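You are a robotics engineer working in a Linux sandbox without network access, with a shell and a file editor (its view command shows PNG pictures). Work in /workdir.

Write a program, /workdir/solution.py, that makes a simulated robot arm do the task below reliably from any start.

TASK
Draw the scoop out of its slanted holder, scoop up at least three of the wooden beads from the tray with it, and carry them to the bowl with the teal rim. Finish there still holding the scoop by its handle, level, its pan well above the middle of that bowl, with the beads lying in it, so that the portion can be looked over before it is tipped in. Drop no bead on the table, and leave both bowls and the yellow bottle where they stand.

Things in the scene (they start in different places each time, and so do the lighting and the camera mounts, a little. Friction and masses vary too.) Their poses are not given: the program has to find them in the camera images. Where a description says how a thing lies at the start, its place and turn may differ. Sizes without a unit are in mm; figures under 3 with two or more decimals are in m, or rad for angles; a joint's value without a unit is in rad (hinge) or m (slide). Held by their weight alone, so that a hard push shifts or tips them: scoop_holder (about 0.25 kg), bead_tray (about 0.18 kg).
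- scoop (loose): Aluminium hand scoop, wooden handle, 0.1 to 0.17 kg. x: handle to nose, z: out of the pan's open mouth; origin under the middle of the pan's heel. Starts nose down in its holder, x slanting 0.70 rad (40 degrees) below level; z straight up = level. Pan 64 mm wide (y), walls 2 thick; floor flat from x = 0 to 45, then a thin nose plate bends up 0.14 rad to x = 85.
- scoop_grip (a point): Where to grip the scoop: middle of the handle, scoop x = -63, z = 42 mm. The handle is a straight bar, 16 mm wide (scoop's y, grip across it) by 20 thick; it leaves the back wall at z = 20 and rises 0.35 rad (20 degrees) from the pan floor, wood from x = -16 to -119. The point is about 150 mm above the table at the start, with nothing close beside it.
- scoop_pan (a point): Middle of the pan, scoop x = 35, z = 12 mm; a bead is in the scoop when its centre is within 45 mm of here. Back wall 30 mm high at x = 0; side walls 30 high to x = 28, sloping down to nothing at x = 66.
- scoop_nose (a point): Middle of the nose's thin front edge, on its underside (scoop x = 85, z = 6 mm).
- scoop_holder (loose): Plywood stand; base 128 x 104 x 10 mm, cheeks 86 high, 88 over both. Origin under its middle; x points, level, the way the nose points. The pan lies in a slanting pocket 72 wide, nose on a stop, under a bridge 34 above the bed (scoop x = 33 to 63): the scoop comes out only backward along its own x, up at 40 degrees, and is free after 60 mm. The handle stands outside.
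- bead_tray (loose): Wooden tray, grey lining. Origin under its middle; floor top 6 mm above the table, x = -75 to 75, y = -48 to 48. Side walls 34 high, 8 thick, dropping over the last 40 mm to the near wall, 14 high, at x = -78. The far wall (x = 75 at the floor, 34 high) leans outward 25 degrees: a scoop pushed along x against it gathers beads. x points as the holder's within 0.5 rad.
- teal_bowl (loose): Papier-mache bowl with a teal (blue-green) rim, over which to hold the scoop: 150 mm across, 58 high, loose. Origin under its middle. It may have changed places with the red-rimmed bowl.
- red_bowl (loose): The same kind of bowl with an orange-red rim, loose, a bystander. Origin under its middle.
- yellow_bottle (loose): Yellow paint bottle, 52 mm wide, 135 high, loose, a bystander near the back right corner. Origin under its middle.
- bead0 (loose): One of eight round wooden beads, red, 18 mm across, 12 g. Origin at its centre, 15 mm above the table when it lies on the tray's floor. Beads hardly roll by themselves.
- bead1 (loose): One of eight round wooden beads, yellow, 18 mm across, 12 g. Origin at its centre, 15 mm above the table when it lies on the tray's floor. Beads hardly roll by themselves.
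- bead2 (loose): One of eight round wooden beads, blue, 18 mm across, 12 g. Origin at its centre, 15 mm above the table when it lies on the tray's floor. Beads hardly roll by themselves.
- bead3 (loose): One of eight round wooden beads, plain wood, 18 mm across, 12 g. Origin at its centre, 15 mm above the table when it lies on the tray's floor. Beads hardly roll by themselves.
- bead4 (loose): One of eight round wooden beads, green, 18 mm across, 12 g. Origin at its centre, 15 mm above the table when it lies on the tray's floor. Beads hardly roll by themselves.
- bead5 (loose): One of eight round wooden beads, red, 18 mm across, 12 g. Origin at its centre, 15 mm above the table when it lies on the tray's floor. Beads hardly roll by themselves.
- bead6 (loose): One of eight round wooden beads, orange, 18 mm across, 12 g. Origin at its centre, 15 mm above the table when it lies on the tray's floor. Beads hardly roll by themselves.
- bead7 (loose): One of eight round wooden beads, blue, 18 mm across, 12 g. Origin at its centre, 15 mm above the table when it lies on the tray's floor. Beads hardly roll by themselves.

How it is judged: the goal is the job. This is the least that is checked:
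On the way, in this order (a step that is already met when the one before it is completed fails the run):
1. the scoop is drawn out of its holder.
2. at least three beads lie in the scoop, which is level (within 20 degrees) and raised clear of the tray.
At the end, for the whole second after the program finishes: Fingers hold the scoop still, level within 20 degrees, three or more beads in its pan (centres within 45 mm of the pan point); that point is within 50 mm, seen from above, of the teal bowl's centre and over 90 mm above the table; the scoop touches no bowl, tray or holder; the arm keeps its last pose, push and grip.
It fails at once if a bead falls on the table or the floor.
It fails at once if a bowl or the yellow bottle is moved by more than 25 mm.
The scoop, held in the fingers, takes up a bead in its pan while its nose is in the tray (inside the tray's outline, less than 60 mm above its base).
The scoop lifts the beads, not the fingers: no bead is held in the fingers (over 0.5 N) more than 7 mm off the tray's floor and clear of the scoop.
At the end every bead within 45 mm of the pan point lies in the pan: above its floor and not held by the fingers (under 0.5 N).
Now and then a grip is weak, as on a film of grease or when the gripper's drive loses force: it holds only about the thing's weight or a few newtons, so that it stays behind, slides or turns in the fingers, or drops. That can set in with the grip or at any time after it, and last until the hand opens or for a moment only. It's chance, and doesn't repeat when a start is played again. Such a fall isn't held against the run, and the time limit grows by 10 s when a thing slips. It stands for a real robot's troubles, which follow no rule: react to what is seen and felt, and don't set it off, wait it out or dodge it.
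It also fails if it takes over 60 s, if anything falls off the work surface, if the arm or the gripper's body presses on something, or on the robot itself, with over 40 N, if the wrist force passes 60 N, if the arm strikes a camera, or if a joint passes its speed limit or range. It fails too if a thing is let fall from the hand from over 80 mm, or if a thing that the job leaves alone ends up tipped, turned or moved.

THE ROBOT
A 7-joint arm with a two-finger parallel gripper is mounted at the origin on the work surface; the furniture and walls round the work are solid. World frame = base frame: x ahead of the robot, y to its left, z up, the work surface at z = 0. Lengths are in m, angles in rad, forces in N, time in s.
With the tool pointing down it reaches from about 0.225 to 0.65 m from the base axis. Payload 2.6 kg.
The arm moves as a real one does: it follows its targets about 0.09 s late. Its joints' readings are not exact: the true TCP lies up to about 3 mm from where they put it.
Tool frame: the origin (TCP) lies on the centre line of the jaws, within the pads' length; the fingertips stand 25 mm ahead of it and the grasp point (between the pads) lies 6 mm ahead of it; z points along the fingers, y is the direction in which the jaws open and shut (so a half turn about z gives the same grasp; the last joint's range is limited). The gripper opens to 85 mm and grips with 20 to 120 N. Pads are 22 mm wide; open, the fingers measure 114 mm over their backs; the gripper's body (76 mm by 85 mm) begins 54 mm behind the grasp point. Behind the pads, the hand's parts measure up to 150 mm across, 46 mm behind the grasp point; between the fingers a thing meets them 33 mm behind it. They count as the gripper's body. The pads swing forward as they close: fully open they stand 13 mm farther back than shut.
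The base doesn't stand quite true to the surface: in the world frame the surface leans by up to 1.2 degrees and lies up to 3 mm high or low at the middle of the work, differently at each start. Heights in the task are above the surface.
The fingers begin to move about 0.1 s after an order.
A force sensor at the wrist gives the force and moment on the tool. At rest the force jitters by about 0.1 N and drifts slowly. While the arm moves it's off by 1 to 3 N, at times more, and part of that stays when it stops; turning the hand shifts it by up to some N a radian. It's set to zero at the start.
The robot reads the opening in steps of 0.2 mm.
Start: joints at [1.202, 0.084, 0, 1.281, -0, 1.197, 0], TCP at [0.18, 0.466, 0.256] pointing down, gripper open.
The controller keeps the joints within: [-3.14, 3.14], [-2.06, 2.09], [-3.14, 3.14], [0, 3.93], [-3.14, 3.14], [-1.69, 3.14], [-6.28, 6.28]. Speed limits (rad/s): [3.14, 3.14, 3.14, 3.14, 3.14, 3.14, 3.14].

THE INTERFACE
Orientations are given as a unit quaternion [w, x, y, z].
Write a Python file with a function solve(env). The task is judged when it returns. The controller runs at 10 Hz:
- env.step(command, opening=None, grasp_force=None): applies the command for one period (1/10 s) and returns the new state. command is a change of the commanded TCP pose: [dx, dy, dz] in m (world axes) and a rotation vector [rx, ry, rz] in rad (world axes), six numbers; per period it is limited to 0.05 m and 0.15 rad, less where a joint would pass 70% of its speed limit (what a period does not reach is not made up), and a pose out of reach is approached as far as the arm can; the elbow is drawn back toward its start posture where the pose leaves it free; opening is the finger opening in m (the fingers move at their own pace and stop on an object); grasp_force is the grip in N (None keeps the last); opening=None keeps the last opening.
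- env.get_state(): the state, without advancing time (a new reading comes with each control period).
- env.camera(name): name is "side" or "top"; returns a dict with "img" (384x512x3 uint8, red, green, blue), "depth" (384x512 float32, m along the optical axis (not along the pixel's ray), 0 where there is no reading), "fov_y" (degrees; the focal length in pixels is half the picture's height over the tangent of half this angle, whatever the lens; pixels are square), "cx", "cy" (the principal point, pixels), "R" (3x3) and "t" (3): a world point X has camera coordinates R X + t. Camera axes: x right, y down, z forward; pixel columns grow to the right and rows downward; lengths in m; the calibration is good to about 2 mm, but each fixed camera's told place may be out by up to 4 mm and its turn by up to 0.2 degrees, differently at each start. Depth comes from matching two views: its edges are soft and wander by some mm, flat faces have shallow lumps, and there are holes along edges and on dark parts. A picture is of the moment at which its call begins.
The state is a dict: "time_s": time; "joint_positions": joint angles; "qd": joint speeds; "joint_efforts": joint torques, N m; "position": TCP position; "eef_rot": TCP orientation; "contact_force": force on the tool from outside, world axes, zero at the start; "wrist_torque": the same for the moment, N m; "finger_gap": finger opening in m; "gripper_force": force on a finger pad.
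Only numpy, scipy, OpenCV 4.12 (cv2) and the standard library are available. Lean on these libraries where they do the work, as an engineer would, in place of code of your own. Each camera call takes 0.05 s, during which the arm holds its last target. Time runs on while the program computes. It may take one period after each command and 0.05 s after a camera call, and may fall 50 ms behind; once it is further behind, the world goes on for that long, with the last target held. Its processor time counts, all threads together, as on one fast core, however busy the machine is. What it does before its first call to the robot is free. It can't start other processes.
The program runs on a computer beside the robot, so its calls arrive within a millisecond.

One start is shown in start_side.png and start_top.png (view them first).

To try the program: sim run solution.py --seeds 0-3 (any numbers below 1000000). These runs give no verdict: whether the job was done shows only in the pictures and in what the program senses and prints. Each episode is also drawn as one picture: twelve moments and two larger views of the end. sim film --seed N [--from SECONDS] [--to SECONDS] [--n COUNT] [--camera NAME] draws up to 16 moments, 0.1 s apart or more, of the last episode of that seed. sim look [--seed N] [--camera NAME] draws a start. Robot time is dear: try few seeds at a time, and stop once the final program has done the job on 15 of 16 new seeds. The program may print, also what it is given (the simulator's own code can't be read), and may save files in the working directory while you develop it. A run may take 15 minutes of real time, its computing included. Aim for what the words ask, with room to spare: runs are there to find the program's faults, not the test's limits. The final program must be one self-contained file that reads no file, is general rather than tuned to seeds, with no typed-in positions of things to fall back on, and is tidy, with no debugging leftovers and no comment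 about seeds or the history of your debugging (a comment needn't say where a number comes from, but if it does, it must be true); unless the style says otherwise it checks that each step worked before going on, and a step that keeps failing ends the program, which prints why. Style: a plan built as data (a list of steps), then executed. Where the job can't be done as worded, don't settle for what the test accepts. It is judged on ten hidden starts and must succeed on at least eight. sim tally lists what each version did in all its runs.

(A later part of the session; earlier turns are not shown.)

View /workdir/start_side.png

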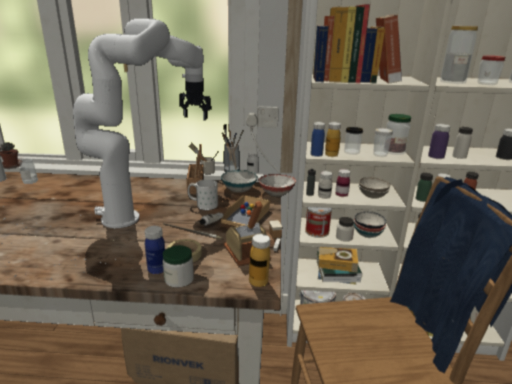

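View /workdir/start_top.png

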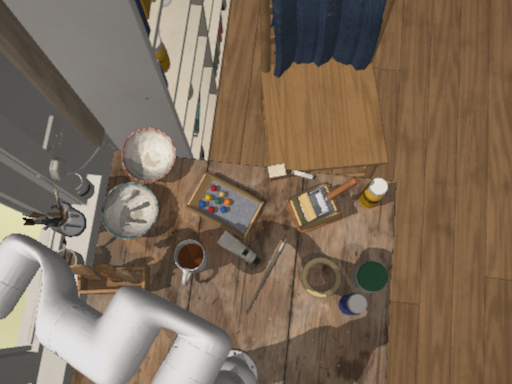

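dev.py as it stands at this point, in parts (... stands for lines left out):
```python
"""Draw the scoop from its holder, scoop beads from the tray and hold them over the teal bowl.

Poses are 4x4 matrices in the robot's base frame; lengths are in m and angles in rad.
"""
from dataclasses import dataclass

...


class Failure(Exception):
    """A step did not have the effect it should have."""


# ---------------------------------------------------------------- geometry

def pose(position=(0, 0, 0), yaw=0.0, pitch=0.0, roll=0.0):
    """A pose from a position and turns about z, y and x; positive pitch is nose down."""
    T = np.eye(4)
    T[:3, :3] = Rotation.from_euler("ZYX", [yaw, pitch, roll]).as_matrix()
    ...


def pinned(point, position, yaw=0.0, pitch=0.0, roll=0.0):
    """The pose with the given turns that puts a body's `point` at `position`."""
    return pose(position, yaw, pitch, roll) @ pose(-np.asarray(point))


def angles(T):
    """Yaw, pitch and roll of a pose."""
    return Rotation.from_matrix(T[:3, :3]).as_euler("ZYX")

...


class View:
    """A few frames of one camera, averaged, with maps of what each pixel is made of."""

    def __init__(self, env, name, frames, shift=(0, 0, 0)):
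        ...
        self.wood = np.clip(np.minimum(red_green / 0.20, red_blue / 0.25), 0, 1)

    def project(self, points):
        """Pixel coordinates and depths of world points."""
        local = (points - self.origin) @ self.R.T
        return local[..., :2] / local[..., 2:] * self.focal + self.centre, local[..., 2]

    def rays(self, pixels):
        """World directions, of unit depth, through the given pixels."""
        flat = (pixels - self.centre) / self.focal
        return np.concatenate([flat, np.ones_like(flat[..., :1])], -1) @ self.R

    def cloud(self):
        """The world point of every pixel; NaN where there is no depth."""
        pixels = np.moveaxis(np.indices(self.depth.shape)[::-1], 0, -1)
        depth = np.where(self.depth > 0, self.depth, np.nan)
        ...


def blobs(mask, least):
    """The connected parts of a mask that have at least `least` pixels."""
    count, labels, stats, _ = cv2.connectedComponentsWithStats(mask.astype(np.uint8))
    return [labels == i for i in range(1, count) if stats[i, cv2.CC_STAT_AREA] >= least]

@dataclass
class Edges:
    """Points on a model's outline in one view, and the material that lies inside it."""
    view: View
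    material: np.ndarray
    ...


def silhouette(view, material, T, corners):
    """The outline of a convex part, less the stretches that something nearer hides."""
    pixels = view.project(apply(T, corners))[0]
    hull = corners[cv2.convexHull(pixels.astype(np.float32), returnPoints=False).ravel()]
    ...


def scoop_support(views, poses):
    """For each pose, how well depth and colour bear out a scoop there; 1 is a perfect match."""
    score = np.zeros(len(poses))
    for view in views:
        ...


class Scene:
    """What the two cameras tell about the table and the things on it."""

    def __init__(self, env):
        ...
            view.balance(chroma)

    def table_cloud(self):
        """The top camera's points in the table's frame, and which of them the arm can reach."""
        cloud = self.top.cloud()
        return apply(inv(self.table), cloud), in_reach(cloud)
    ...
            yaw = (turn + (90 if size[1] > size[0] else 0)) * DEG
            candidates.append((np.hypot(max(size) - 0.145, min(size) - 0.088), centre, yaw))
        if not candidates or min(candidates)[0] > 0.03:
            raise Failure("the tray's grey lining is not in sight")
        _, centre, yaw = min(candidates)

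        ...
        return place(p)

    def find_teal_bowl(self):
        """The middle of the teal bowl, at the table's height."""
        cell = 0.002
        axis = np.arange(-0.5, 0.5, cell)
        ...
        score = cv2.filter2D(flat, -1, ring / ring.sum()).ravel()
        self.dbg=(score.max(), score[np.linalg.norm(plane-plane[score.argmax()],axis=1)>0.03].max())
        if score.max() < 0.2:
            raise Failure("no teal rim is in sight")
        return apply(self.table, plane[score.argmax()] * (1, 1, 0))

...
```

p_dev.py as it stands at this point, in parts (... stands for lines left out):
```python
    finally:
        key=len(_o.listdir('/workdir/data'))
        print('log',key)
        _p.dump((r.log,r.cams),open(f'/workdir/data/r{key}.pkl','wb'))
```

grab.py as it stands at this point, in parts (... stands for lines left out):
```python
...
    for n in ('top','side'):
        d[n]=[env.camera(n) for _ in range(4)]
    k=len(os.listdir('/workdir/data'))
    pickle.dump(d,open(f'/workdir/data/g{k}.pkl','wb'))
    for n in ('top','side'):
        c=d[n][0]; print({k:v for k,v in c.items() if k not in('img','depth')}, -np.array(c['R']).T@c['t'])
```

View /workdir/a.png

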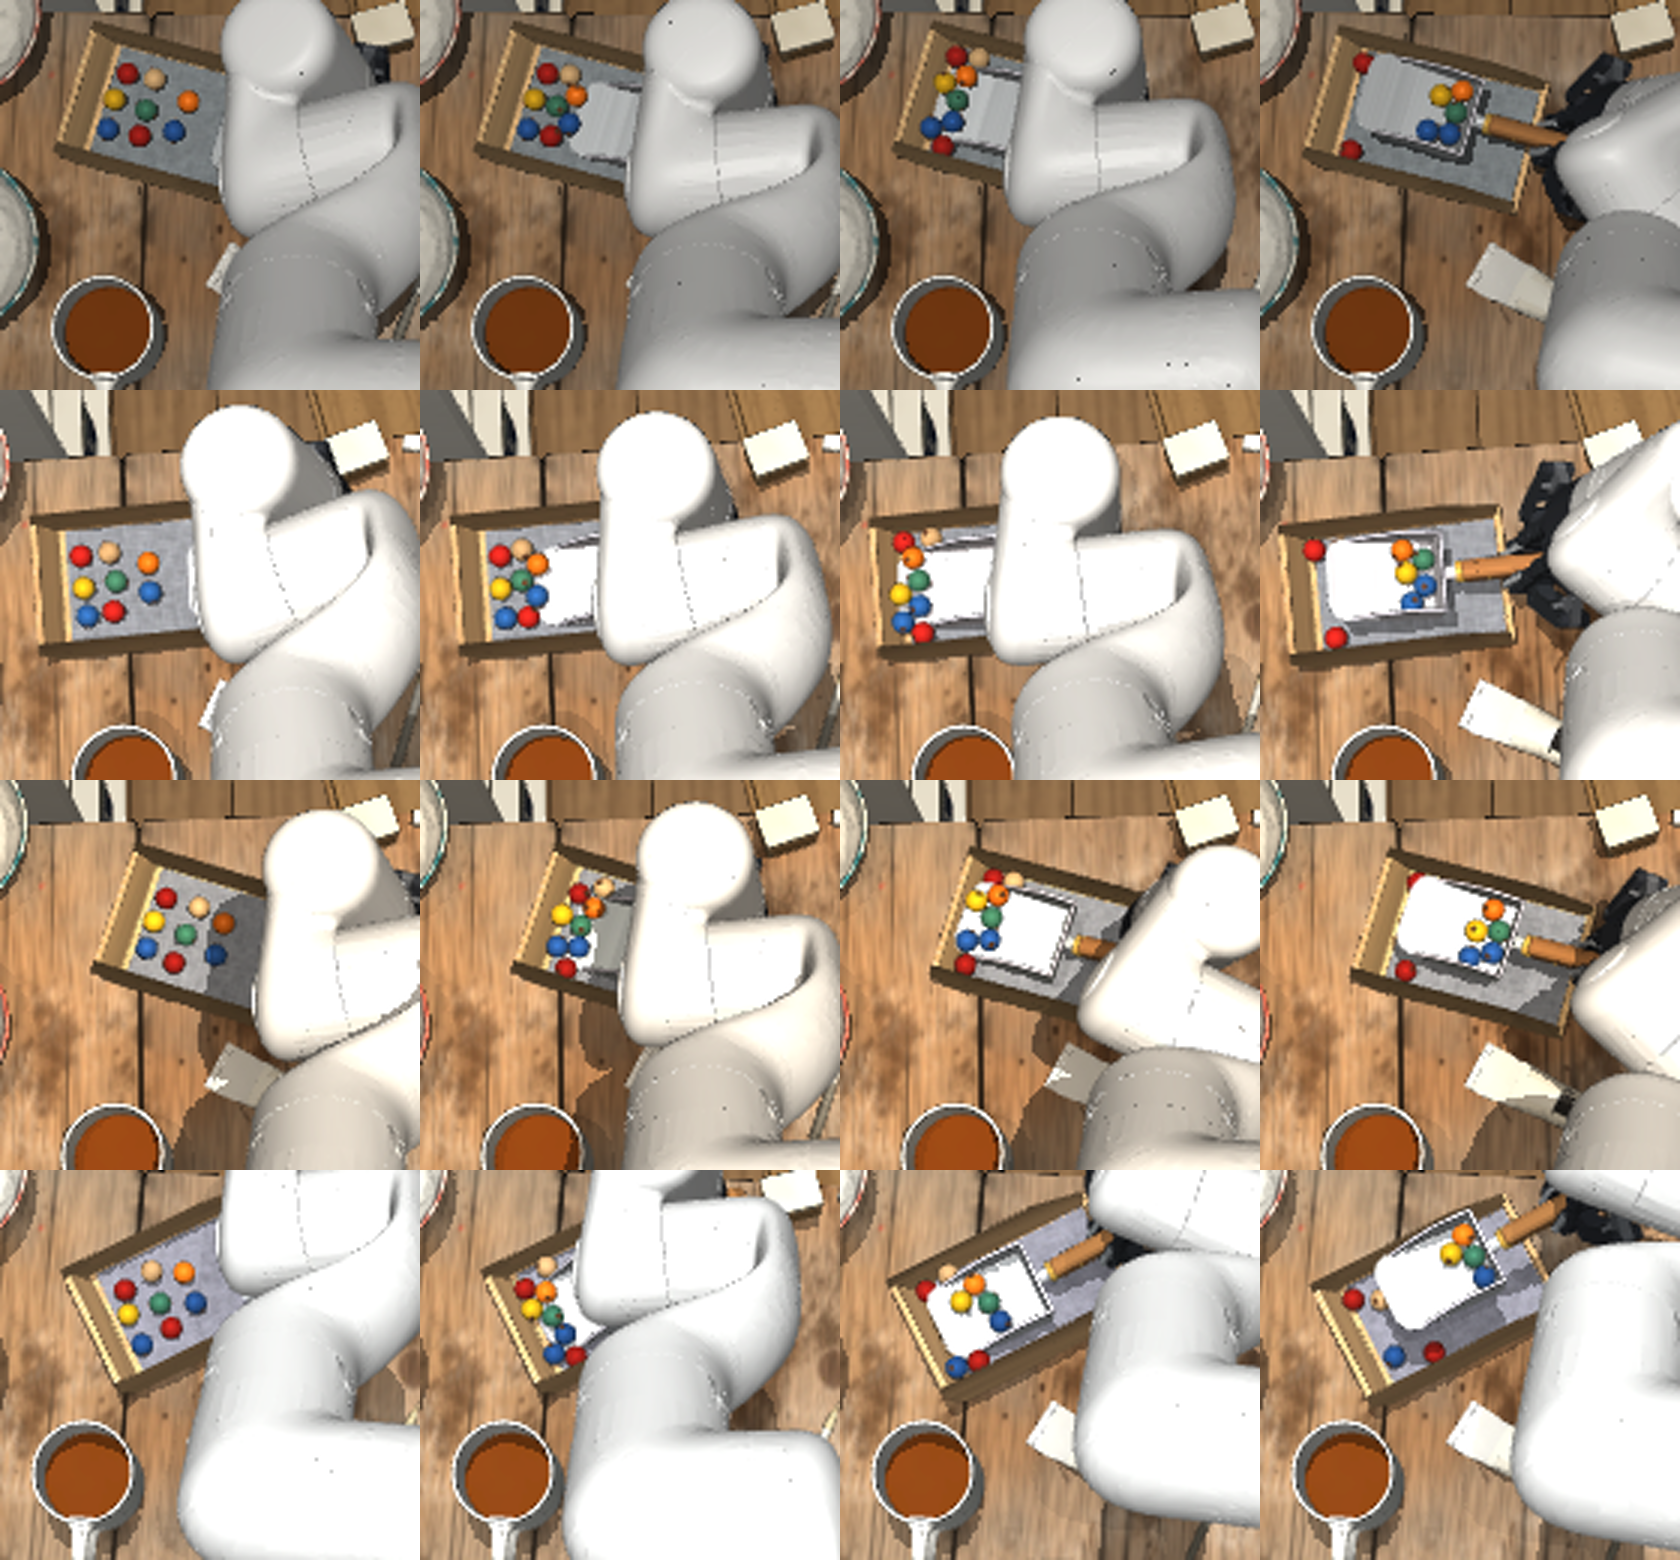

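```bash
cd /workdir; cat > solution.py <<'E'
"""Draw the scoop from its holder, scoop beads from the tray and hold them over the teal bowl.

Poses are 4x4 matrices in the robot's base frame; lengths are in m and angles in rad.
"""
from collections import Counter
from dataclasses import dataclass
from typing import Callable

import cv2
import numpy as np
from scipy import interpolate, ndimage, optimize
from scipy.spatial.transform import Rotation

cv2.setNumThreads(1)
MM = 1e-3
DEG = np.pi / 180

# The scoop, in its own frame.
GRIP = np.array([-63, 0, 42]) * MM
PAN = np.array([35, 0, 12]) * MM
NOSE = np.array([85, 0, 6]) * MM
HANDLE_RISE = 0.35
HOLDER_PITCH = 0.70
HOLDER_GRIP_HEIGHT = 150 * MM

# The tray, in its own frame, and the other things on the table.
FLOOR_Z = 6 * MM
BEAD_RADIUS = 9 * MM
BOWL_RADIUS = 75 * MM
BOWL_HEIGHT = 58 * MM

# The robot.
PERIOD = 0.1
PAD_AHEAD = 6 * MM
GRIP_FORCE = 100.0
LIGHT_GRIP_FORCE = 20.0
OPENING = 50 * MM
NOSE_STIFFNESS = 2.5 / MM  # N/m, of the arm when the scoop's nose is pressed down

# How the job is done.
UPRIGHT_PITCH = 8 * DEG  # the scoop's pitch when the hand points straight down
DRAW_LENGTH = 70 * MM
LANE_OFFSET = 12 * MM  # off the tray's middle, so that neither side gap can wedge a bead
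ENTRY_PITCH = 22 * DEG  # keeps the heel above the near wall
SWEEP_PITCH = 12 * DEG  # nose plate almost flat on the floor
CARRY_PITCH = -5 * DEG
SHOW_HEIGHT = 120 * MM
BEADS_WANTED = 3
ATTEMPTS = 3


class Failure(Exception):
    """A step did not have the effect it should have."""


class Slip(Failure):
    """The scoop is not, or no longer, firmly in the fingers."""


# ---------------------------------------------------------------- geometry

def pose(position=(0, 0, 0), yaw=0.0, pitch=0.0, roll=0.0):
    """A pose from a position and turns about z, y and x; positive pitch is nose down."""
    T = np.eye(4)
    T[:3, :3] = Rotation.from_euler("ZYX", [yaw, pitch, roll]).as_matrix()
    T[:3, 3] = position
    return T


def inv(T):
    return np.linalg.inv(T)


def apply(T, points):
    return np.asarray(points) @ T[:3, :3].T + T[:3, 3]


def raised(T, height):
    return pose((0, 0, height)) @ T


def pinned(point, position, yaw=0.0, pitch=0.0):
    """The pose with the given turns that puts a body's `point` at `position`."""
    return pose(position, yaw, pitch) @ pose(-point)


def angles(T):
    """Yaw, pitch and roll of a pose."""
    return Rotation.from_matrix(T[:3, :3]).as_euler("ZYX")


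def offset(A, B):
    """The shift and the rotation vector, in world axes, that take pose A to pose B."""
    return np.r_[B[:3, 3] - A[:3, 3], Rotation.from_matrix(B[:3, :3] @ A[:3, :3].T).as_rotvec()]


def moved(T, change):
    """The pose that lies at the given offset from T."""
    result = pose(T[:3, 3] + change[:3])
    result[:3, :3] = Rotation.from_rotvec(change[3:]).as_matrix() @ T[:3, :3]
    return result


def grid(*axes):
    return np.stack(np.meshgrid(*axes, indexing="ij"), -1).reshape(-1, len(axes))


HANDLE = pose(GRIP, pitch=HANDLE_RISE)
HANDLE_CORNERS = apply(HANDLE, grid([-56, 50], [-7.5, 7.5], [-8.5, 8.5]) * MM)
HANDLE_POINTS = apply(HANDLE, grid(np.linspace(-52, 46, 14), [-3, 3], [0]) * MM)
PAN_CORNERS = np.array([(x, side * y, z) for side in (-1, 1) for x, y, z in
                        ((-1, 32, 0), (-1, 32, 30), (28, 32, 30), (45, 32, 0), (72, 32, 4),
                         (85, 24, 6.5))]) * MM
PAN_FLOOR = np.array([(x, y, 2 + max(x - 45, 0) * 0.14)
                      for x, y in grid(np.linspace(12, 76, 7), np.linspace(-22, 22, 4))]) * MM
PAN_POINTS = np.vstack([PAN_FLOOR, grid([0], np.linspace(-26, 26, 4), [8, 22]) * MM])
# The hand's outermost parts in the tool frame: fingertips, knuckles, body and wrist.
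HAND_POINTS = np.vstack([grid([-x, 0, x], [-y, 0, y], [z]) for x, y, z in
                         ((11, 22, 25), (20, 66, -40), (38, 43, -48), (45, 45, -180))]) * MM
GRASP = pose(GRIP, pitch=-UPRIGHT_PITCH, roll=np.pi) @ pose((0, 0, -PAD_AHEAD))


# ---------------------------------------------------------------- images

class View:
    """A few frames of one camera, averaged, with maps of what each pixel is made of."""

    def __init__(self, env, name, frames):
        shots = [env.camera(name) for _ in range(frames)]
        first = shots[0]
        self.R = np.asarray(first["R"])
        self.origin = -self.R.T @ np.asarray(first["t"])
        self.centre = np.array([first["cx"], first["cy"]])
        self.focal = first["img"].shape[0] / 2 / np.tan(first["fov_y"] * DEG / 2)
        depths = np.array([s["depth"] for s in shots])
        self.depth = depths.sum(0) / np.maximum((depths > 0).sum(0), 1)
        self.rgb = np.mean([s["img"] for s in shots], 0, dtype=np.float32)
        # Ratios of the colour channels hardly change with shading or shadow.
        log = np.log(self.rgb + 8)
        self.chroma = log[..., :1] - log[..., 1:]

    def calibrate(self, shift, table_chroma):
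        """Correct the camera's place; tell materials by how their colour differs from the table's."""
        self.origin = self.origin + shift
        self.tint = self.chroma - table_chroma
        red_green, red_blue = np.moveaxis(self.tint, -1, 0)
        self.grey = np.clip(-red_blue / 0.40, 0, 1) * (self.rgb[..., 1] > 40)
        self.wood = np.clip(np.minimum(red_green / 0.20, red_blue / 0.25), 0, 1)

    def project(self, points):
        """Pixel coordinates and depths of world points."""
        local = (points - self.origin) @ self.R.T
        return local[..., :2] / local[..., 2:] * self.focal + self.centre, local[..., 2]

    def rays(self, pixels):
        """World directions, of unit depth, through the given pixels."""
        flat = (pixels - self.centre) / self.focal
        return np.concatenate([flat, np.ones_like(flat[..., :1])], -1) @ self.R

    def cloud(self):
        """The world point of every pixel; NaN where there is no depth."""
        pixels = np.moveaxis(np.indices(self.depth.shape)[::-1], 0, -1)
        depth = np.where(self.depth > 0, self.depth, np.nan)
        return self.origin + self.rays(pixels) * depth[..., None]

    def on_plane(self, mask, frame, height):
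        """Where the rays of a mask's pixels meet the plane z = height of `frame`, in that frame."""
        origin = apply(inv(frame), self.origin)
        rays = self.rays(np.argwhere(mask)[:, ::-1]) @ frame[:3, :3]
        return origin + rays * ((height - origin[2]) / rays[:, 2:])

    def rectify(self, image, frame, xs, ys, height):
        """An image resampled on a grid that lies in the plane z = height of `frame`."""
        pixels = self.project(apply(frame, grid(xs, ys, [height])))[0].astype(np.float32)
        return cv2.remap(image, pixels.reshape(len(xs), len(ys), 2), None, cv2.INTER_LINEAR)


def sample(image, pixels, order=1):
    return ndimage.map_coordinates(image, [pixels[..., 1], pixels[..., 0]], order=order)


def blobs(mask, least):
    """The connected parts of a mask that have at least `least` pixels."""
    count, labels, stats, _ = cv2.connectedComponentsWithStats(mask.astype(np.uint8))
    return [labels == i for i in range(1, count) if stats[i, cv2.CC_STAT_AREA] >= least]


def in_reach(points):
    radius = np.hypot(points[..., 0], points[..., 1])
    return (points[..., 0] > 0.1) & (radius > 0.2) & (radius < 0.75)


def fit_table(view):
    """The table's plane (z = a x + b y + c), the middle of what is seen of it, and its colour."""
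    cloud = view.cloud()
    near = in_reach(cloud) & (np.abs(cloud[..., 2]) < 0.025)
    points, chroma = cloud[near], view.chroma[near]
    design = np.c_[points[:, :2], np.ones(len(points))]
    inliers = np.ones(len(points), bool)
    for tolerance in (0.010, 0.006, 0.004, 0.004, 0.004):
        plane = np.linalg.lstsq(design[inliers], points[inliers, 2], rcond=None)[0]
        inliers = np.abs(points[:, 2] - design @ plane) < tolerance
    return plane, points[inliers].mean(0), np.median(chroma[inliers], 0)


@dataclass
class Edges:
    """Points on a model's outline in one view, and the material that lies inside it."""
    view: View
    material: np.ndarray
    points: np.ndarray
    outward: np.ndarray


def along_edges(view, material, T, segments, inside):
    """About one point per pixel along model segments; `inside` is a point on their inner side."""
    points, outward = [], []
    middle = view.project(apply(T, inside))[0]
    for a, b in segments:
        pa, pb = view.project(apply(T, [a, b]))[0]
        length = np.linalg.norm(pb - pa)
        if length >= 2:
            normal = np.array([pb[1] - pa[1], pa[0] - pb[0]]) / length
            points.append(np.linspace(a, b, int(length) + 2)[1:-1])
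            outward.append(np.tile(normal * np.sign(normal @ (pa - middle)), (int(length), 1)))
    return Edges(view, material, np.vstack(points), np.vstack(outward))


def silhouette(view, material, T, corners):
    """The outline of a convex part, less the stretches that something nearer hides."""
    pixels = view.project(apply(T, corners))[0]
    hull = corners[cv2.convexHull(pixels.astype(np.float32), returnPoints=False).ravel()]
    edges = along_edges(view, material, T, zip(hull, np.roll(hull, 1, 0)), corners.mean(0))
    pixels, depth = view.project(apply(T, edges.points))
    seen = sample(view.depth, pixels, order=0)
    clear = (seen == 0) | (seen > depth - 0.018)
    return Edges(view, material, edges.points[clear], edges.outward[clear])


def fit_edges(outlines, place, spread, extra=lambda p: []):
    """Fit pose parameters so that a model's outlines lie on the material borders in the images.

    place(p, view) is the model's pose, outlines(p) lists its Edges, `spread` is how far each
    parameter is expected to be from zero, and extra(p) gives further residuals.
    """
    p = np.zeros(len(spread))
    for reach in (4.0, 2.5, 1.5):
        offsets = np.arange(-reach, reach + 0.01, 0.125)
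        matches = []
        for e in outlines(p):
            pixels = e.view.project(apply(place(p, e.view), e.points))[0]
            line = pixels[:, None] + offsets[:, None] * e.outward[:, None]
            step = e.outward[:, None] * 0.9
            drop = sample(e.material, line - step) - sample(e.material, line + step)
            peak = drop.max(1, keepdims=True)
            crest = np.maximum(drop - 0.7 * peak, 0) + 1e-9
            border = pixels + e.outward * (crest @ offsets / crest.sum(1))[:, None]
            good = peak[:, 0] > 0.3
            matches.append((e.view, e.points[good], e.outward[good], border[good]))

        def residuals(q):
            gaps = [((view.project(apply(place(q, view), points))[0] - border) * outward).sum(1)
                    for view, points, outward, border in matches]
            return np.concatenate(gaps + [extra(q), q / spread])

        p = optimize.least_squares(residuals, p, loss="cauchy", f_scale=0.6, x_scale=spread,
                                   max_nfev=10).x
    return p


def scoop_poses(frame, params):
    """Scoop poses from rows of the grip point's x, y, z and of yaw, pitch, roll in `frame`."""
    T = np.tile(np.eye(4), (len(params), 1, 1))
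    T[:, :3, :3] = Rotation.from_euler("ZYX", params[:, 3:]).as_matrix()
    T[:, :3, 3] = params[:, :3] - T[:, :3, :3] @ GRIP
    return frame @ T


def scoop_support(views, poses):
    """For each pose, how well depth and colour bear out a scoop there; 1 is a perfect match."""
    score = np.zeros(len(poses))
    for view in views:
        for material, points, radius in ((view.wood, HANDLE_POINTS, 0.010),
                                         (view.grey, PAN_POINTS, 0.001)):
            world = points @ poses[:, :3, :3].transpose(0, 2, 1) + poses[:, None, :3, 3]
            pixels, depth = view.project(world)
            seen = sample(view.depth, pixels, order=0)
            behind = np.where(seen > 0, seen - depth + radius, 0.010)
            match = sample(material, pixels, order=0) * np.exp(-(behind / 0.018) ** 2)
            score += (match - 0.3 * (1 - match) * (behind > -0.012)).mean(1)
    return score / (2 * len(views))


# ---------------------------------------------------------------- the scene

class Scene:
    """What the two cameras tell about the table and the things on it."""

    CELL = 5 * MM

    def __init__(self, env):
        self.env = env
        self.top, self.side = self.views = [View(env, name, 3) for name in ("top", "side")]
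        planes, middles, self.table_chroma = zip(*map(fit_table, self.views))
        middle = middles[0][:2]
        heights = np.array(planes) @ np.r_[middle, 1]
        # The surface is known to lie near z = 0, which counts as a third measurement.
        height = heights.sum() / 3
        slope = np.mean(planes, 0)
        self.table = pose((*middle, height), pitch=-slope[0], roll=slope[1])
        self.shifts = np.array([(0, 0, height - h) for h in heights])
        for view, shift, chroma in zip(self.views, self.shifts, self.table_chroma):
            view.calibrate(shift, chroma)
        self.first_top = self.top
        self.heights = None

    def look(self):
        self.top, self.side = self.views = [View(self.env, name, 1) for name in ("top", "side")]
        for view, shift, chroma in zip(self.views, self.shifts, self.table_chroma):
            view.calibrate(shift, chroma)

    def table_cloud(self):
        """The top camera's points in the table's frame, and which of them the arm can reach."""
        cloud = self.top.cloud()
        return apply(inv(self.table), cloud), in_reach(cloud)

    def search_scoop(self, frame, middle, extent):
        """The scoop_poses parameters within middle +- extent that match best, and their support."""
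        best = optimize.differential_evolution(
            lambda p: -scoop_support(self.views, scoop_poses(frame, p.T)),
            optimize.Bounds(middle - extent, middle + extent), x0=middle, strategy="randtobest1bin",
            popsize=25, maxiter=25, vectorized=True, updating="deferred", polish=False, seed=0)
        return best.x, -best.fun

    def refine_scoop(self, frame, guess, spread):
        """Sharpen scoop_poses parameters with the outlines and the depth of the pan's floor.

        Returns them, and how far the side camera sees the scoop from where the top one does.
        """
        def place(p, view):
            T = scoop_poses(frame, (guess + p[:6])[None])[0]
            if view is self.side:
                T[:2, 3] += p[6:]
            return T

        def outlines(p):
            return [silhouette(view, material, place(p, view), corners) for view in self.views
                    for material, corners in ((view.wood, HANDLE_CORNERS), (view.grey, PAN_CORNERS))]

        pixels, depth = self.top.project(apply(place(np.zeros(8), self.top), PAN_FLOOR))
        seen = sample(self.top.depth, pixels, order=0)
        bare = (np.abs(seen - depth) < 0.012) & (sample(self.top.grey, pixels) > 0.7)

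        def depth_gaps(p):
            depth = self.top.project(apply(place(p, self.top), PAN_FLOOR))[1]
            return (depth - seen)[bare] / 0.008

        p = fit_edges(outlines, place, np.r_[spread, 0.004, 0.004], depth_gaps)
        return guess + p[:6], np.r_[p[6:], 0]

    def handle_places(self, where):
        """The middles, in the table's frame, of handle-coloured patches that pass where(cloud)."""
        cloud, reachable = self.table_cloud()
        return [np.median(cloud[blob], 0)
                for blob in blobs(reachable & where(cloud) & (self.top.wood > 0.5), 12)]

    def find_scoop_in_holder(self):
        """The scoop's pose at the start; the two cameras are brought to agree on it."""
        places = self.handle_places(lambda c: np.abs(c[..., 2] - HOLDER_GRIP_HEIGHT) < 0.045)
        found = [self.search_scoop(self.table,
                                   np.array([x, y, HOLDER_GRIP_HEIGHT, 0, HOLDER_PITCH, 0]),
                                   np.array([0.025, 0.025, 0, np.pi, 0, 0])) for x, y, _ in places]
        guess, support = max(found, key=lambda f: f[1], default=(None, 0))
        if support < 0.25:
            raise Failure("no scoop is seen standing in its holder")
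        params, mismatch = self.refine_scoop(self.table, guess, [0.01, 0.01, 1e-5, 0.2, 1e-4, 1e-4])
        # The side camera looks along y, so it has a say in x only.
        shared = mismatch * (0.5, 0, 0)
        for i, shift in enumerate((shared, shared - mismatch)):
            self.shifts[i] += shift
            self.views[i].origin += shift
        return pose(shared) @ scoop_poses(self.table, params[None])[0]

    def find_scoop_again(self, last):
        """The pose of the scoop after it left the fingers: near `last`, or wherever it fell."""
        changed = np.abs(self.top.tint - self.first_top.tint).max(-1) > 0.1
        places = self.handle_places(lambda c: changed & (c[..., 2] > 0.004) & (c[..., 2] < 0.22))
        last = inv(self.table) @ last
        found = [self.search_scoop(self.table, np.r_[apply(last, GRIP), angles(last)],
                                   np.array([0.03, 0.03, 0.03, 0.3, 0.5, 0.2]))]
        for place in places:
            for roll in (0, np.pi / 2, np.pi, -np.pi / 2):
                found.append(self.search_scoop(self.table, np.r_[place, 0, 0.1, roll],
                                               np.array([0.03, 0.03, 0.02, np.pi, 0.7, 0.3])))
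        guess, support = max(found, key=lambda f: f[1])
        if support < 0.2:
            raise Failure("the scoop is not in sight")
        params, _ = self.refine_scoop(self.table, guess, [0.01, 0.01, 0.01, 0.2, 0.1, 0.1])
        return scoop_poses(self.table, params[None])[0]

    def find_scoop_in_hand(self, expected):
        """How the held scoop differs from `expected`: scoop_poses parameters, and their support."""
        frame = expected @ pose(GRIP)
        guess, support = self.search_scoop(frame, np.array([0, 0, 0, 0, 0.4, 0]),
                                           np.array([0.05, 0.008, 0.03, 0, 0.9, 0]))
        params, _ = self.refine_scoop(frame, guess, [0.01, 0.01, 0.01, 1e-4, 0.1, 1e-4])
        return params, support

    def find_tray(self):
        cloud, reachable = self.table_cloud()
        height = cloud[..., 2]
        lining = reachable & (self.top.grey > 0.7) & (np.abs(height - FLOOR_Z) < 0.012)
        candidates = []
        for blob in blobs(lining, 400):
            flat = self.top.on_plane(blob, self.table, FLOOR_Z)[:, :2]
            centre, size, turn = cv2.minAreaRect(flat.astype(np.float32))
            yaw = (turn + (90 if size[1] > size[0] else 0)) * DEG
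            candidates.append((np.hypot(max(size) - 0.145, min(size) - 0.088), centre, yaw))
        if not candidates or min(candidates)[0] > 0.03:
            raise Failure("the tray's grey lining is not in sight")
        _, centre, yaw = min(candidates)

        def end_wall_height(turn):
            local = apply(inv(pose((*centre, 0), turn)), cloud)
            return np.mean(height[(np.abs(local[..., 0] - 0.085) < 0.008)
                                  & (np.abs(local[..., 1]) < 0.04)])

        return self.refine_tray(self.table @ pose((*centre, 0),
                                                  max((yaw, yaw + np.pi), key=end_wall_height)))

    def refine_tray(self, guess):
        """The tray's pose from the borders of its lining, which stops 4 mm short of the far wall."""
        def place(p, _view=None):
            return guess @ pose((p[0], p[1], 0), p[2])

        def outlines(p):
            # Where the camera looks over a wall, that wall's top edge bounds the lining.
            eye = apply(inv(place(p)), self.top.origin) / MM
            near_z = 14 if eye[0] < -75 else 6
            segments = [((-75, -40, near_z), (-75, 40, near_z)), ((71, -40, 6), (71, 40, 6))]
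            for y in (-48, 48):
                z = 34 if eye[1] / y > 1 else 6
                segments.append(((-35, y, z), (65, y, z)))
            return [along_edges(self.top, self.top.grey, place(p), np.array(segments) * MM,
                                np.zeros(3))]

        return place(fit_edges(outlines, place, np.array([0.01, 0.01, 0.1])))

    def find_teal_bowl(self):
        """The middle of the teal bowl, at the table's height."""
        cell = 2 * MM
        axis = np.arange(-0.5, 0.5, cell)
        # The rim is a thin line with less red in it than what lies on either side.
        red_green = np.ascontiguousarray(self.top.tint[..., 0])
        dips = cv2.morphologyEx(red_green, cv2.MORPH_BLACKHAT, np.ones((5, 5)))
        teal = np.clip(dips / 0.15, 0, 1) * (red_green < -0.25)
        radius = np.hypot(*np.mgrid[-40:41, -40:41]) * cell
        ring = (np.abs(radius - BOWL_RADIUS + cell) < cell).astype(np.float32)
        score = cv2.filter2D(self.top.rectify(teal, self.table, axis, axis, BOWL_HEIGHT), -1,
                             ring / ring.sum())
        if score.max() < 0.2:
            raise Failure("no teal rim is in sight")
        i, j = np.unravel_index(score.argmax(), score.shape)
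        return apply(self.table, (axis[i], axis[j], 0))

    def find_beads(self, frame, floor, x_range, half_width):
        """The x, y in `frame` of the beads on a grey floor at z = floor, within the given bounds."""
        xs = np.arange(x_range[0], x_range[1], MM)
        ys = np.arange(-half_width, half_width, MM)
        tint = self.top.rectify(self.top.tint, frame, xs, ys, floor + BEAD_RADIUS)
        # A bead is a disc of one colour that is not grey.
        colour = tint - np.float32([-0.2, -0.47])
        strength = np.linalg.norm(colour, axis=2, keepdims=True)
        hue = colour / np.maximum(strength, 0.4) * (strength > 0.25)
        disc = (np.hypot(*np.mgrid[-7:8, -7:8]) <= 7).astype(np.float32)
        score = np.linalg.norm(cv2.filter2D(hue, -1, disc / disc.sum(),
                                            borderType=cv2.BORDER_CONSTANT), axis=2)
        beads = []
        while score.max() > 0.7:
            i, j = np.unravel_index(score.argmax(), score.shape)
            beads.append((xs[i], ys[j]))
            cv2.circle(score, (int(j), int(i)), 15, 0, -1)
        return np.reshape(beads, (-1, 2))

    def beads_in_tray(self, tray):
        return self.find_beads(tray, FLOOR_Z, (-0.073, 0.072), 0.045)

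    def beads_in_pan(self, scoop):
        return self.find_beads(scoop, 2 * MM, (0, 0.082), 0.031)

    def map_obstacles(self, scoop):
        """Record how high things stand, the scoop's handle aside, widened by a safety margin."""
        points = self.top.cloud().reshape(-1, 3)
        points = points[in_reach(points) | (np.hypot(points[:, 0], points[:, 1]) > 0.6)]
        along_handle = np.abs(apply(inv(scoop @ HANDLE), points))
        points = points[(along_handle > (0.085, 0.025, 0.035)).any(1) & (points[:, 2] < 0.6)]
        self.heights = np.zeros((int(2 / self.CELL),) * 2)
        np.maximum.at(self.heights, self.cells(points), points[:, 2])
        self.heights = cv2.dilate(self.heights, cv2.getStructuringElement(cv2.MORPH_ELLIPSE, (9, 9)))

    def cells(self, points):
        return tuple(np.clip((points[:, :2] + 1) / self.CELL, 0, len(self.heights) - 1).astype(int).T)

    def lift_needed(self, points):
        """How far world points must rise to pass safely over everything on the table."""
        return max(0.0, (self.heights[self.cells(points)] + 0.018 - points[:, 2]).max())


# ---------------------------------------------------------------- the arm

class Arm:
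    """Smooth, force-guarded moves of the tool, with a watch on the grip."""

    def __init__(self, env):
        self.env = env
        self.state = env.get_state()
        self.target = self.pose
        self.least_grip = None

    @property
    def pose(self):
        T = pose(self.state["position"])
        T[:3, :3] = Rotation.from_quat(np.roll(self.state["eef_rot"], -1)).as_matrix()
        return T

    @property
    def force(self):
        return np.asarray(self.state["contact_force"])

    @property
    def on_handle(self):
        return 11 * MM < self.state["finger_gap"] < 19 * MM

    def step(self, target=None, **fingers):
        target = self.target if target is None else target
        self.state = self.env.step(offset(self.target, target), **fingers)
        self.target = target
        if self.least_grip is not None:
            if not self.on_handle:
                raise Slip("the handle has left the fingers")
            if self.state["gripper_force"] < self.least_grip:
                raise Slip("the grip has gone weak")

    def hold(self, periods, **fingers):
        """Stay still; returns the mean force over that time."""
        forces = []
        for _ in range(periods):
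            self.step(**fingers)
            forces.append(self.force)
        return np.mean(forces, 0)

    def settle(self):
        """Come to rest in free air and write off what the controller did not follow."""
        self.hold(2)
        self.target = self.pose

    def move(self, waypoints, speed, spin=0.8, max_force=12.0, **fingers):
        """Pass through tool poses, starting and ending at rest, at the given top speeds."""
        start, force = self.target, self.force
        knots = np.array([offset(start, T) for T in (start, *waypoints)])
        legs = np.diff(knots, axis=0)
        times = np.r_[0, np.cumsum(1e-3 + np.maximum(np.linalg.norm(legs[:, :3], axis=1) / speed,
                                                     np.linalg.norm(legs[:, 3:], axis=1) / spin))]
        path = interpolate.PchipInterpolator(times, knots)
        periods = max(int(np.ceil(1.5 * times[-1] / PERIOD)), 2)
        for s in np.arange(1, periods + 1) / periods:
            self.step(moved(start, path(times[-1] * s * s * (3 - 2 * s))), **fingers)
            if np.linalg.norm(self.force - force) > max_force:
                raise Failure("something is in the way")

    def touch_down(self, depth, stride):
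        """Sink until the scoop bears on something; returns the pose at which it just touches."""
        free = self.hold(2)[2]
        for _ in range(int(depth / stride)):
            self.step(raised(self.target, -stride))
            if self.force[2] - free > 1.0:
                self.hold(1)
                load = self.hold(2)[2] - free
                if load > 0.6:
                    return raised(self.target, load / NOSE_STIFFNESS)
        return None


# ---------------------------------------------------------------- the steps

class Job:
    """The steps of the job, and what is known so far about the scene and the grip."""

    def __init__(self, env):
        self.env = env
        self.arm = Arm(env)
        self.scene = self.tray = self.bowl = self.beads = None
        self.resting = None  # where the scoop was last seen out of the hand
        self.in_holder = True
        self.grasp = GRASP  # the tool's pose in the scoop's frame
        self.lane = 0.0
        self.loaded = False

    @property
    def scoop(self):
        return self.arm.target @ inv(self.grasp)

    def nose_at(self, x, y, z, pitch):
        """The tool pose that puts the scoop's nose at a point of the tray's frame."""
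        return self.tray @ pinned(NOSE, (x, y, z), pitch=pitch) @ self.grasp

    def lift_needed(self, tool):
        scoop = apply(tool @ inv(self.grasp), np.vstack([PAN_CORNERS, PAN_FLOOR, HANDLE_CORNERS,
                                                         HANDLE_POINTS]))
        return self.scene.lift_needed(np.vstack([scoop, apply(tool, HAND_POINTS)]))

    def travel(self, goal, speed, spin=0.8):
        """Take the held scoop to `goal`, or as low above it as is safe, over what lies between."""
        start = self.arm.target
        line = [moved(start, s * offset(start, goal)) for s in np.linspace(0, 1, 11)]
        safe = np.array([T[2, 3] + self.lift_needed(T) for T in line])
        arch = np.minimum(np.maximum.accumulate(safe), np.maximum.accumulate(safe[::-1])[::-1])
        if arch.max() > 0.4:
            raise Failure("there is no clear way for the scoop")
        self.arm.move([raised(T, z - T[2, 3]) for T, z in zip(line, arch)], speed, spin)
        self.arm.settle()

    def check_scoop(self, max_turn):
        """Look at the held scoop and note how it really sits in the fingers."""
        self.scene.look()
        params, support = self.scene.find_scoop_in_hand(self.arm.pose @ inv(self.grasp))
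        self.log("in hand", params[:3] / MM, params[4] / DEG, support)
        if support < 0.1:
            raise Slip("the scoop is not seen in the fingers")
        self.grasp = inv(scoop_poses(pose(GRIP), params[None])[0]) @ self.grasp
        if abs(params[4]) > max_turn or np.linalg.norm(params[:3]) > 0.015:
            raise Slip("the scoop has moved in the fingers")

    def log(self, *what):
        print(f"{self.arm.state['time_s']:5.1f}", *[np.round(w, 2) if not isinstance(w, str) else w for w in what])

    def survey(self):
        self.scene = Scene(self.env)
        self.resting = self.scene.find_scoop_in_holder()
        self.tray = self.scene.find_tray()
        self.bowl = self.scene.find_teal_bowl()
        self.beads = self.scene.beads_in_tray(self.tray)
        self.scene.map_obstacles(self.resting)
        self.log("beads", len(self.beads), "scoop", apply(self.resting, GRIP), angles(self.resting)[0] / DEG, "tray", self.tray[:2, 3], angles(self.tray)[0] / DEG, "bowl", self.bowl)
        if len(self.beads) < BEADS_WANTED:
            raise Failure("too few beads are seen in the tray")

    def reach(self):
        """Bring the open fingers round the handle, coming from well above the clutter."""
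        self.grasp = GRASP
        goal = self.resting @ self.grasp
        before = goal @ pose((0, 0, -0.07))
        start = self.arm.target
        cruise = 0.33
        over = raised(before, 0.04)
        halfway = moved(start, 0.55 * offset(start, over))
        self.arm.move([raised(start, cruise - start[2, 3]), raised(halfway, cruise - halfway[2, 3]),
                       over, before], 0.55, 1.2, opening=OPENING)
        self.arm.settle()
        self.arm.move([goal], 0.15, max_force=8)
        self.arm.hold(1)
        if np.linalg.norm(offset(self.arm.pose, goal)[:3]) > 3 * MM:
            raise Failure("the hand does not reach the handle")

    def grip(self):
        self.arm.hold(7, opening=0.0, grasp_force=GRIP_FORCE)
        self.arm.least_grip = 0.6 * GRIP_FORCE
        self.arm.hold(1)

    def draw(self):
        """Pull the scoop back along its own axis until its nose is clear of the bridge."""
        self.arm.move([self.scoop @ pose((-DRAW_LENGTH, 0, 0)) @ self.grasp], 0.11)
        self.arm.hold(2)
        grasp = self.grasp
        self.check_scoop(7 * DEG)
        self.grasp = grasp
        self.in_holder = False

    def bring_to_tray(self):
        """Hold the scoop before the tray with the hand leaning back, in view of the top camera."""
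        self.travel(self.nose_at(-0.035, 0, 0.06, -8 * DEG), 0.3, 1.0)
        self.check_scoop(7 * DEG)

    def choose_lane(self):
        """The side of the tray with more beads, and where along it the nose can come down."""
        def in_lane(y):
            return self.beads[np.abs(self.beads[:, 1] - y) < 0.030]

        self.lane = max((-LANE_OFFSET, LANE_OFFSET),
                        key=lambda y: (len(in_lane(y)), y * self.beads[:, 1].mean()))
        return np.clip(self.beads[:, 0].min() - BEAD_RADIUS - 0.010, -0.030, 0)

    def find_floor(self, depth, stride, tolerance):
        """Lower the nose onto the tray's floor and correct the grasp by where it is felt."""
        touching = self.arm.touch_down(depth, stride)
        if touching is None:
            raise Slip("the nose does not meet the tray's floor")
        error = apply(inv(self.tray) @ touching @ inv(self.grasp), NOSE)[2] - FLOOR_Z
        self.log("floor", error / MM)
        self.grasp = self.grasp @ inv(touching) @ raised(touching, error)
        self.arm.step(touching)
        if abs(error) > tolerance:
            raise Slip("the nose meets the floor at the wrong height")

    def enter(self):
        x = self.choose_lane()
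        self.arm.move([self.nose_at(x, self.lane / 2, 0.05, 0.6 * ENTRY_PITCH),
                       self.nose_at(x, self.lane / 2, FLOOR_Z + 0.012, ENTRY_PITCH)], 0.15)
        self.arm.hold(1)
        self.find_floor(0.024, 1.2 * MM, 0.008)
        skim = FLOOR_Z + 2 * MM
        self.arm.move([self.nose_at(x + 0.004, self.lane, skim, ENTRY_PITCH),
                       self.nose_at(0.014, self.lane, skim, SWEEP_PITCH)], 0.07, 0.4)
        self.arm.hold(1)
        self.find_floor(0.007, 0.5 * MM, 0.004)

    def sweep(self):
        """Skim the floor up to the far wall, which holds the beads while the nose goes under."""
        self.arm.move([self.nose_at(0.075, self.lane, FLOOR_Z + 0.2 * MM, SWEEP_PITCH)], 0.07)

    def lift(self):
        """Follow the far wall up while tipping back, so that the beads roll to the pan's heel."""
        path = [(77, 1.0, 12, 7), (81, 0.9, 21, 1), (85, 0.8, 32, -6), (84, 0.6, 48, -13),
                (72, 0.3, 72, -17)]
        self.arm.move([self.nose_at(x * MM, side * self.lane, z * MM, pitch * DEG)
                       for x, side, z, pitch in path], 0.06, 0.4)
        self.arm.hold(3)
        self.arm.move([self.nose_at(0.065, 0, 0.08, -9 * DEG)], 0.08, 0.4)
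        self.arm.settle()

    def check_load(self):
        self.check_scoop(7 * DEG)
        beads = self.scene.beads_in_pan(self.scoop)
        self.log("pan", len(beads), (beads / MM).ravel())
        self.loaded = len(beads) >= BEADS_WANTED
        if not self.loaded:
            raise Failure(f"only {len(beads)} beads are in the pan")

    def carry(self):
        """Come in across the camera's line of sight as far as the furniture leaves room for."""
        across = np.arctan2(self.bowl[1], self.bowl[0]) + np.pi / 2
        goals = [pinned(PAN, self.bowl + (0, 0, SHOW_HEIGHT), yaw, CARRY_PITCH) @ self.grasp
                 for yaw in across - np.arange(20, 90, 5) * DEG]
        self.travel(min(goals, key=self.lift_needed), 0.16, 0.5)

    def show(self):
        self.check_load()
        pan = apply(self.scoop, PAN) - self.bowl
        self.log("end", pan / MM, angles(self.scoop) / DEG)
        if np.hypot(*pan[:2]) > 0.02 or pan[2] < 0.105 or abs(angles(self.scoop)[1]) > 10 * DEG:
            raise Failure("the pan is not level over the middle of the bowl")


@dataclass(frozen=True)
class Step:
    name: str
    action: Callable[[Job], None]


PLAN = [Step(f.__name__, f) for f in (Job.survey, Job.reach, Job.grip, Job.draw, Job.bring_to_tray,
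                                      Job.enter, Job.sweep, Job.lift, Job.check_load, Job.carry, Job.show)]


def solve(env):
    job = Job(env)
    for step in PLAN:
        try:
            step.action(job)
        except Failure as why:
            job.log("FAIL", step.name, str(why), job.arm.state["gripper_force"], job.arm.state["finger_gap"]/MM)
            job.arm.least_grip = None
            for _ in range(4):
                job.scene.look(); job.arm.hold(5)
            return
E
sed -i "s/key=.*/key=int(abs(r.cams[0][2]['t'][0])*1e8)%100000/" p_dev.py
cat > t2.py <<'E'
import pickle,time,sys
from solution import *
import solution
np.set_printoptions(precision=3,suppress=True,linewidth=200)
class Fake:
    def __init__(s,d): s.d=d; s.i={'top':0,'side':0}
    def camera(s,n): s.i[n]+=1; return s.d[n][(s.i[n]-1)%len(s.d[n])]
def tcp(s):
    T=pose(s['position']); T[:3,:3]=Rotation.from_quat(np.roll(s['eef_rot'],-1)).as_matrix(); return T
def load(key):
    log,cams=pickle.load(open(f'data/r{key}.pkl','rb'))
    return log,cams,Fake({n:[c for m,_,c in cams if m==n] for n in('top','side')})
def crop(view,X,pts,half=44,k=4):
    c=np.clip(np.round(view.project(X)[0]).astype(int),half,[511-half,383-half]); x0,y0=c-half
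    im=cv2.resize(np.ascontiguousarray(view.rgb[y0:y0+2*half,x0:x0+2*half,::-1]).astype(np.uint8),None,fx=k,fy=k,interpolation=cv2.INTER_CUBIC)
    for P,col,r in pts:
        for u in view.project(P)[0]: cv2.circle(im,tuple(np.round((u-[x0,y0]+.5)*k-.5).astype(int)),r,col,-1)
    return im
def overlay(s,T,beads=None):
    ims=[]
    for v in s.views:
        pts=[(apply(T,silhouette(v,v.grey,T,c).points),(0,255,0),1) for c in (HANDLE_CORNERS,PAN_CORNERS)]
        if beads is not None and len(beads): pts.append((apply(T,np.c_[beads,np.full(len(beads),.011)]),(255,0,255),3))
        ims.append(crop(v,apply(T,[-.01,0,.02]),pts))
    return np.vstack(ims)
if __name__=='__main__':
  for k in range(8):
    s=Scene(Fake(pickle.load(open(f'data/g{k}.pkl','rb'))))
    T=s.find_scoop_in_holder(); Y=s.find_tray()
    print(k,apply(T,GRIP),angles(T)/DEG,scoop_support(s.views,T[None]),s.shifts.ravel()*1e3,len(s.beads_in_tray(Y)))
  log,cams,f=load(988509); s=Scene(f); s.find_scoop_in_holder(); ims=[]
  for n,st,c in cams[6::2]:
    s.look(); E=tcp(st)@inv(GRASP); t=time.time(); p,sup=s.find_scoop_in_hand(E); T=scoop_poses(E@pose(GRIP),p[None])[0]
    b=s.beads_in_pan(T); print(round(st['time_s'],1),p[:3]/MM,p[4]/DEG,sup,len(b),time.time()-t); ims.append(overlay(s,T,b))
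  cv2.imwrite('a.png',np.hstack(ims))
E
OMP_NUM_THREADS=1 python3 t2.py
```

View /workdir/a.png

```text
0 [ 0.503 -0.35   0.15 ] [89.88  39.321 -0.057] [0.439] [-1.006  0.    -5.294  1.006 -0.194  1.421] 8
1 [ 0.475 -0.252  0.148] [117.49   40.406  -1.869] [0.385] [ 0.705  0.     1.865 -0.705 -2.085  2.508] 8
2 [ 0.441 -0.267  0.15 ] [108.335  39.825   0.894] [0.474] [ 2.921  0.     0.857 -2.921 10.214 -2.509] 8
3 [ 0.469 -0.259  0.15 ] [77.536 40.239  0.934] [0.378] [ 1.296  0.    -0.773 -1.296 -0.223 -1.548] 8
4 [ 0.438 -0.294  0.147] [82.701 39.083 -0.405] [0.464] [-1.667  0.    -2.619  1.667 -3.131  1.796] 8
5 [ 0.45  -0.263  0.151] [102.848  39.763   0.689] [0.352] [ 0.56   0.    -1.681 -0.56  -5.338 -1.48 ] 8
6 [ 0.465 -0.253  0.147] [91.057 39.021  0.126] [0.339] [-1.715  0.     0.236  1.715 -1.136 -1.227] 8
7 [ 0.41  -0.253  0.146] [65.506 38.763 -0.388] [0.501] [-2.916  0.     0.524  2.916 -3.42   0.286] 8
8.4 [-1.661  2.584 -1.111] 0.7596059929062704 0.3065446326742551 0 0.22430038452148438
11.0 [-1.334  0.492 -1.959] 0.9297905076801004 0.37480471551205563 0 0.2051835060119629
17.2 [-0.77   0.498 -1.003] -0.2623490856997526 0.2385573321158328 3 0.2084646224975586
20.0 [-2.471 -0.408 -2.756] -0.6206039786431685 0.450534034072186 2 0.20364069938659668
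21.3 [-1.393  1.363 -2.25 ] 0.310575589033583 0.3901494601797373 2 0.205247163772583
23.9 [ 7.264  6.277 -2.043] 1.5046828724690646 0.2583306382078229 2 0.1963949203491211
```

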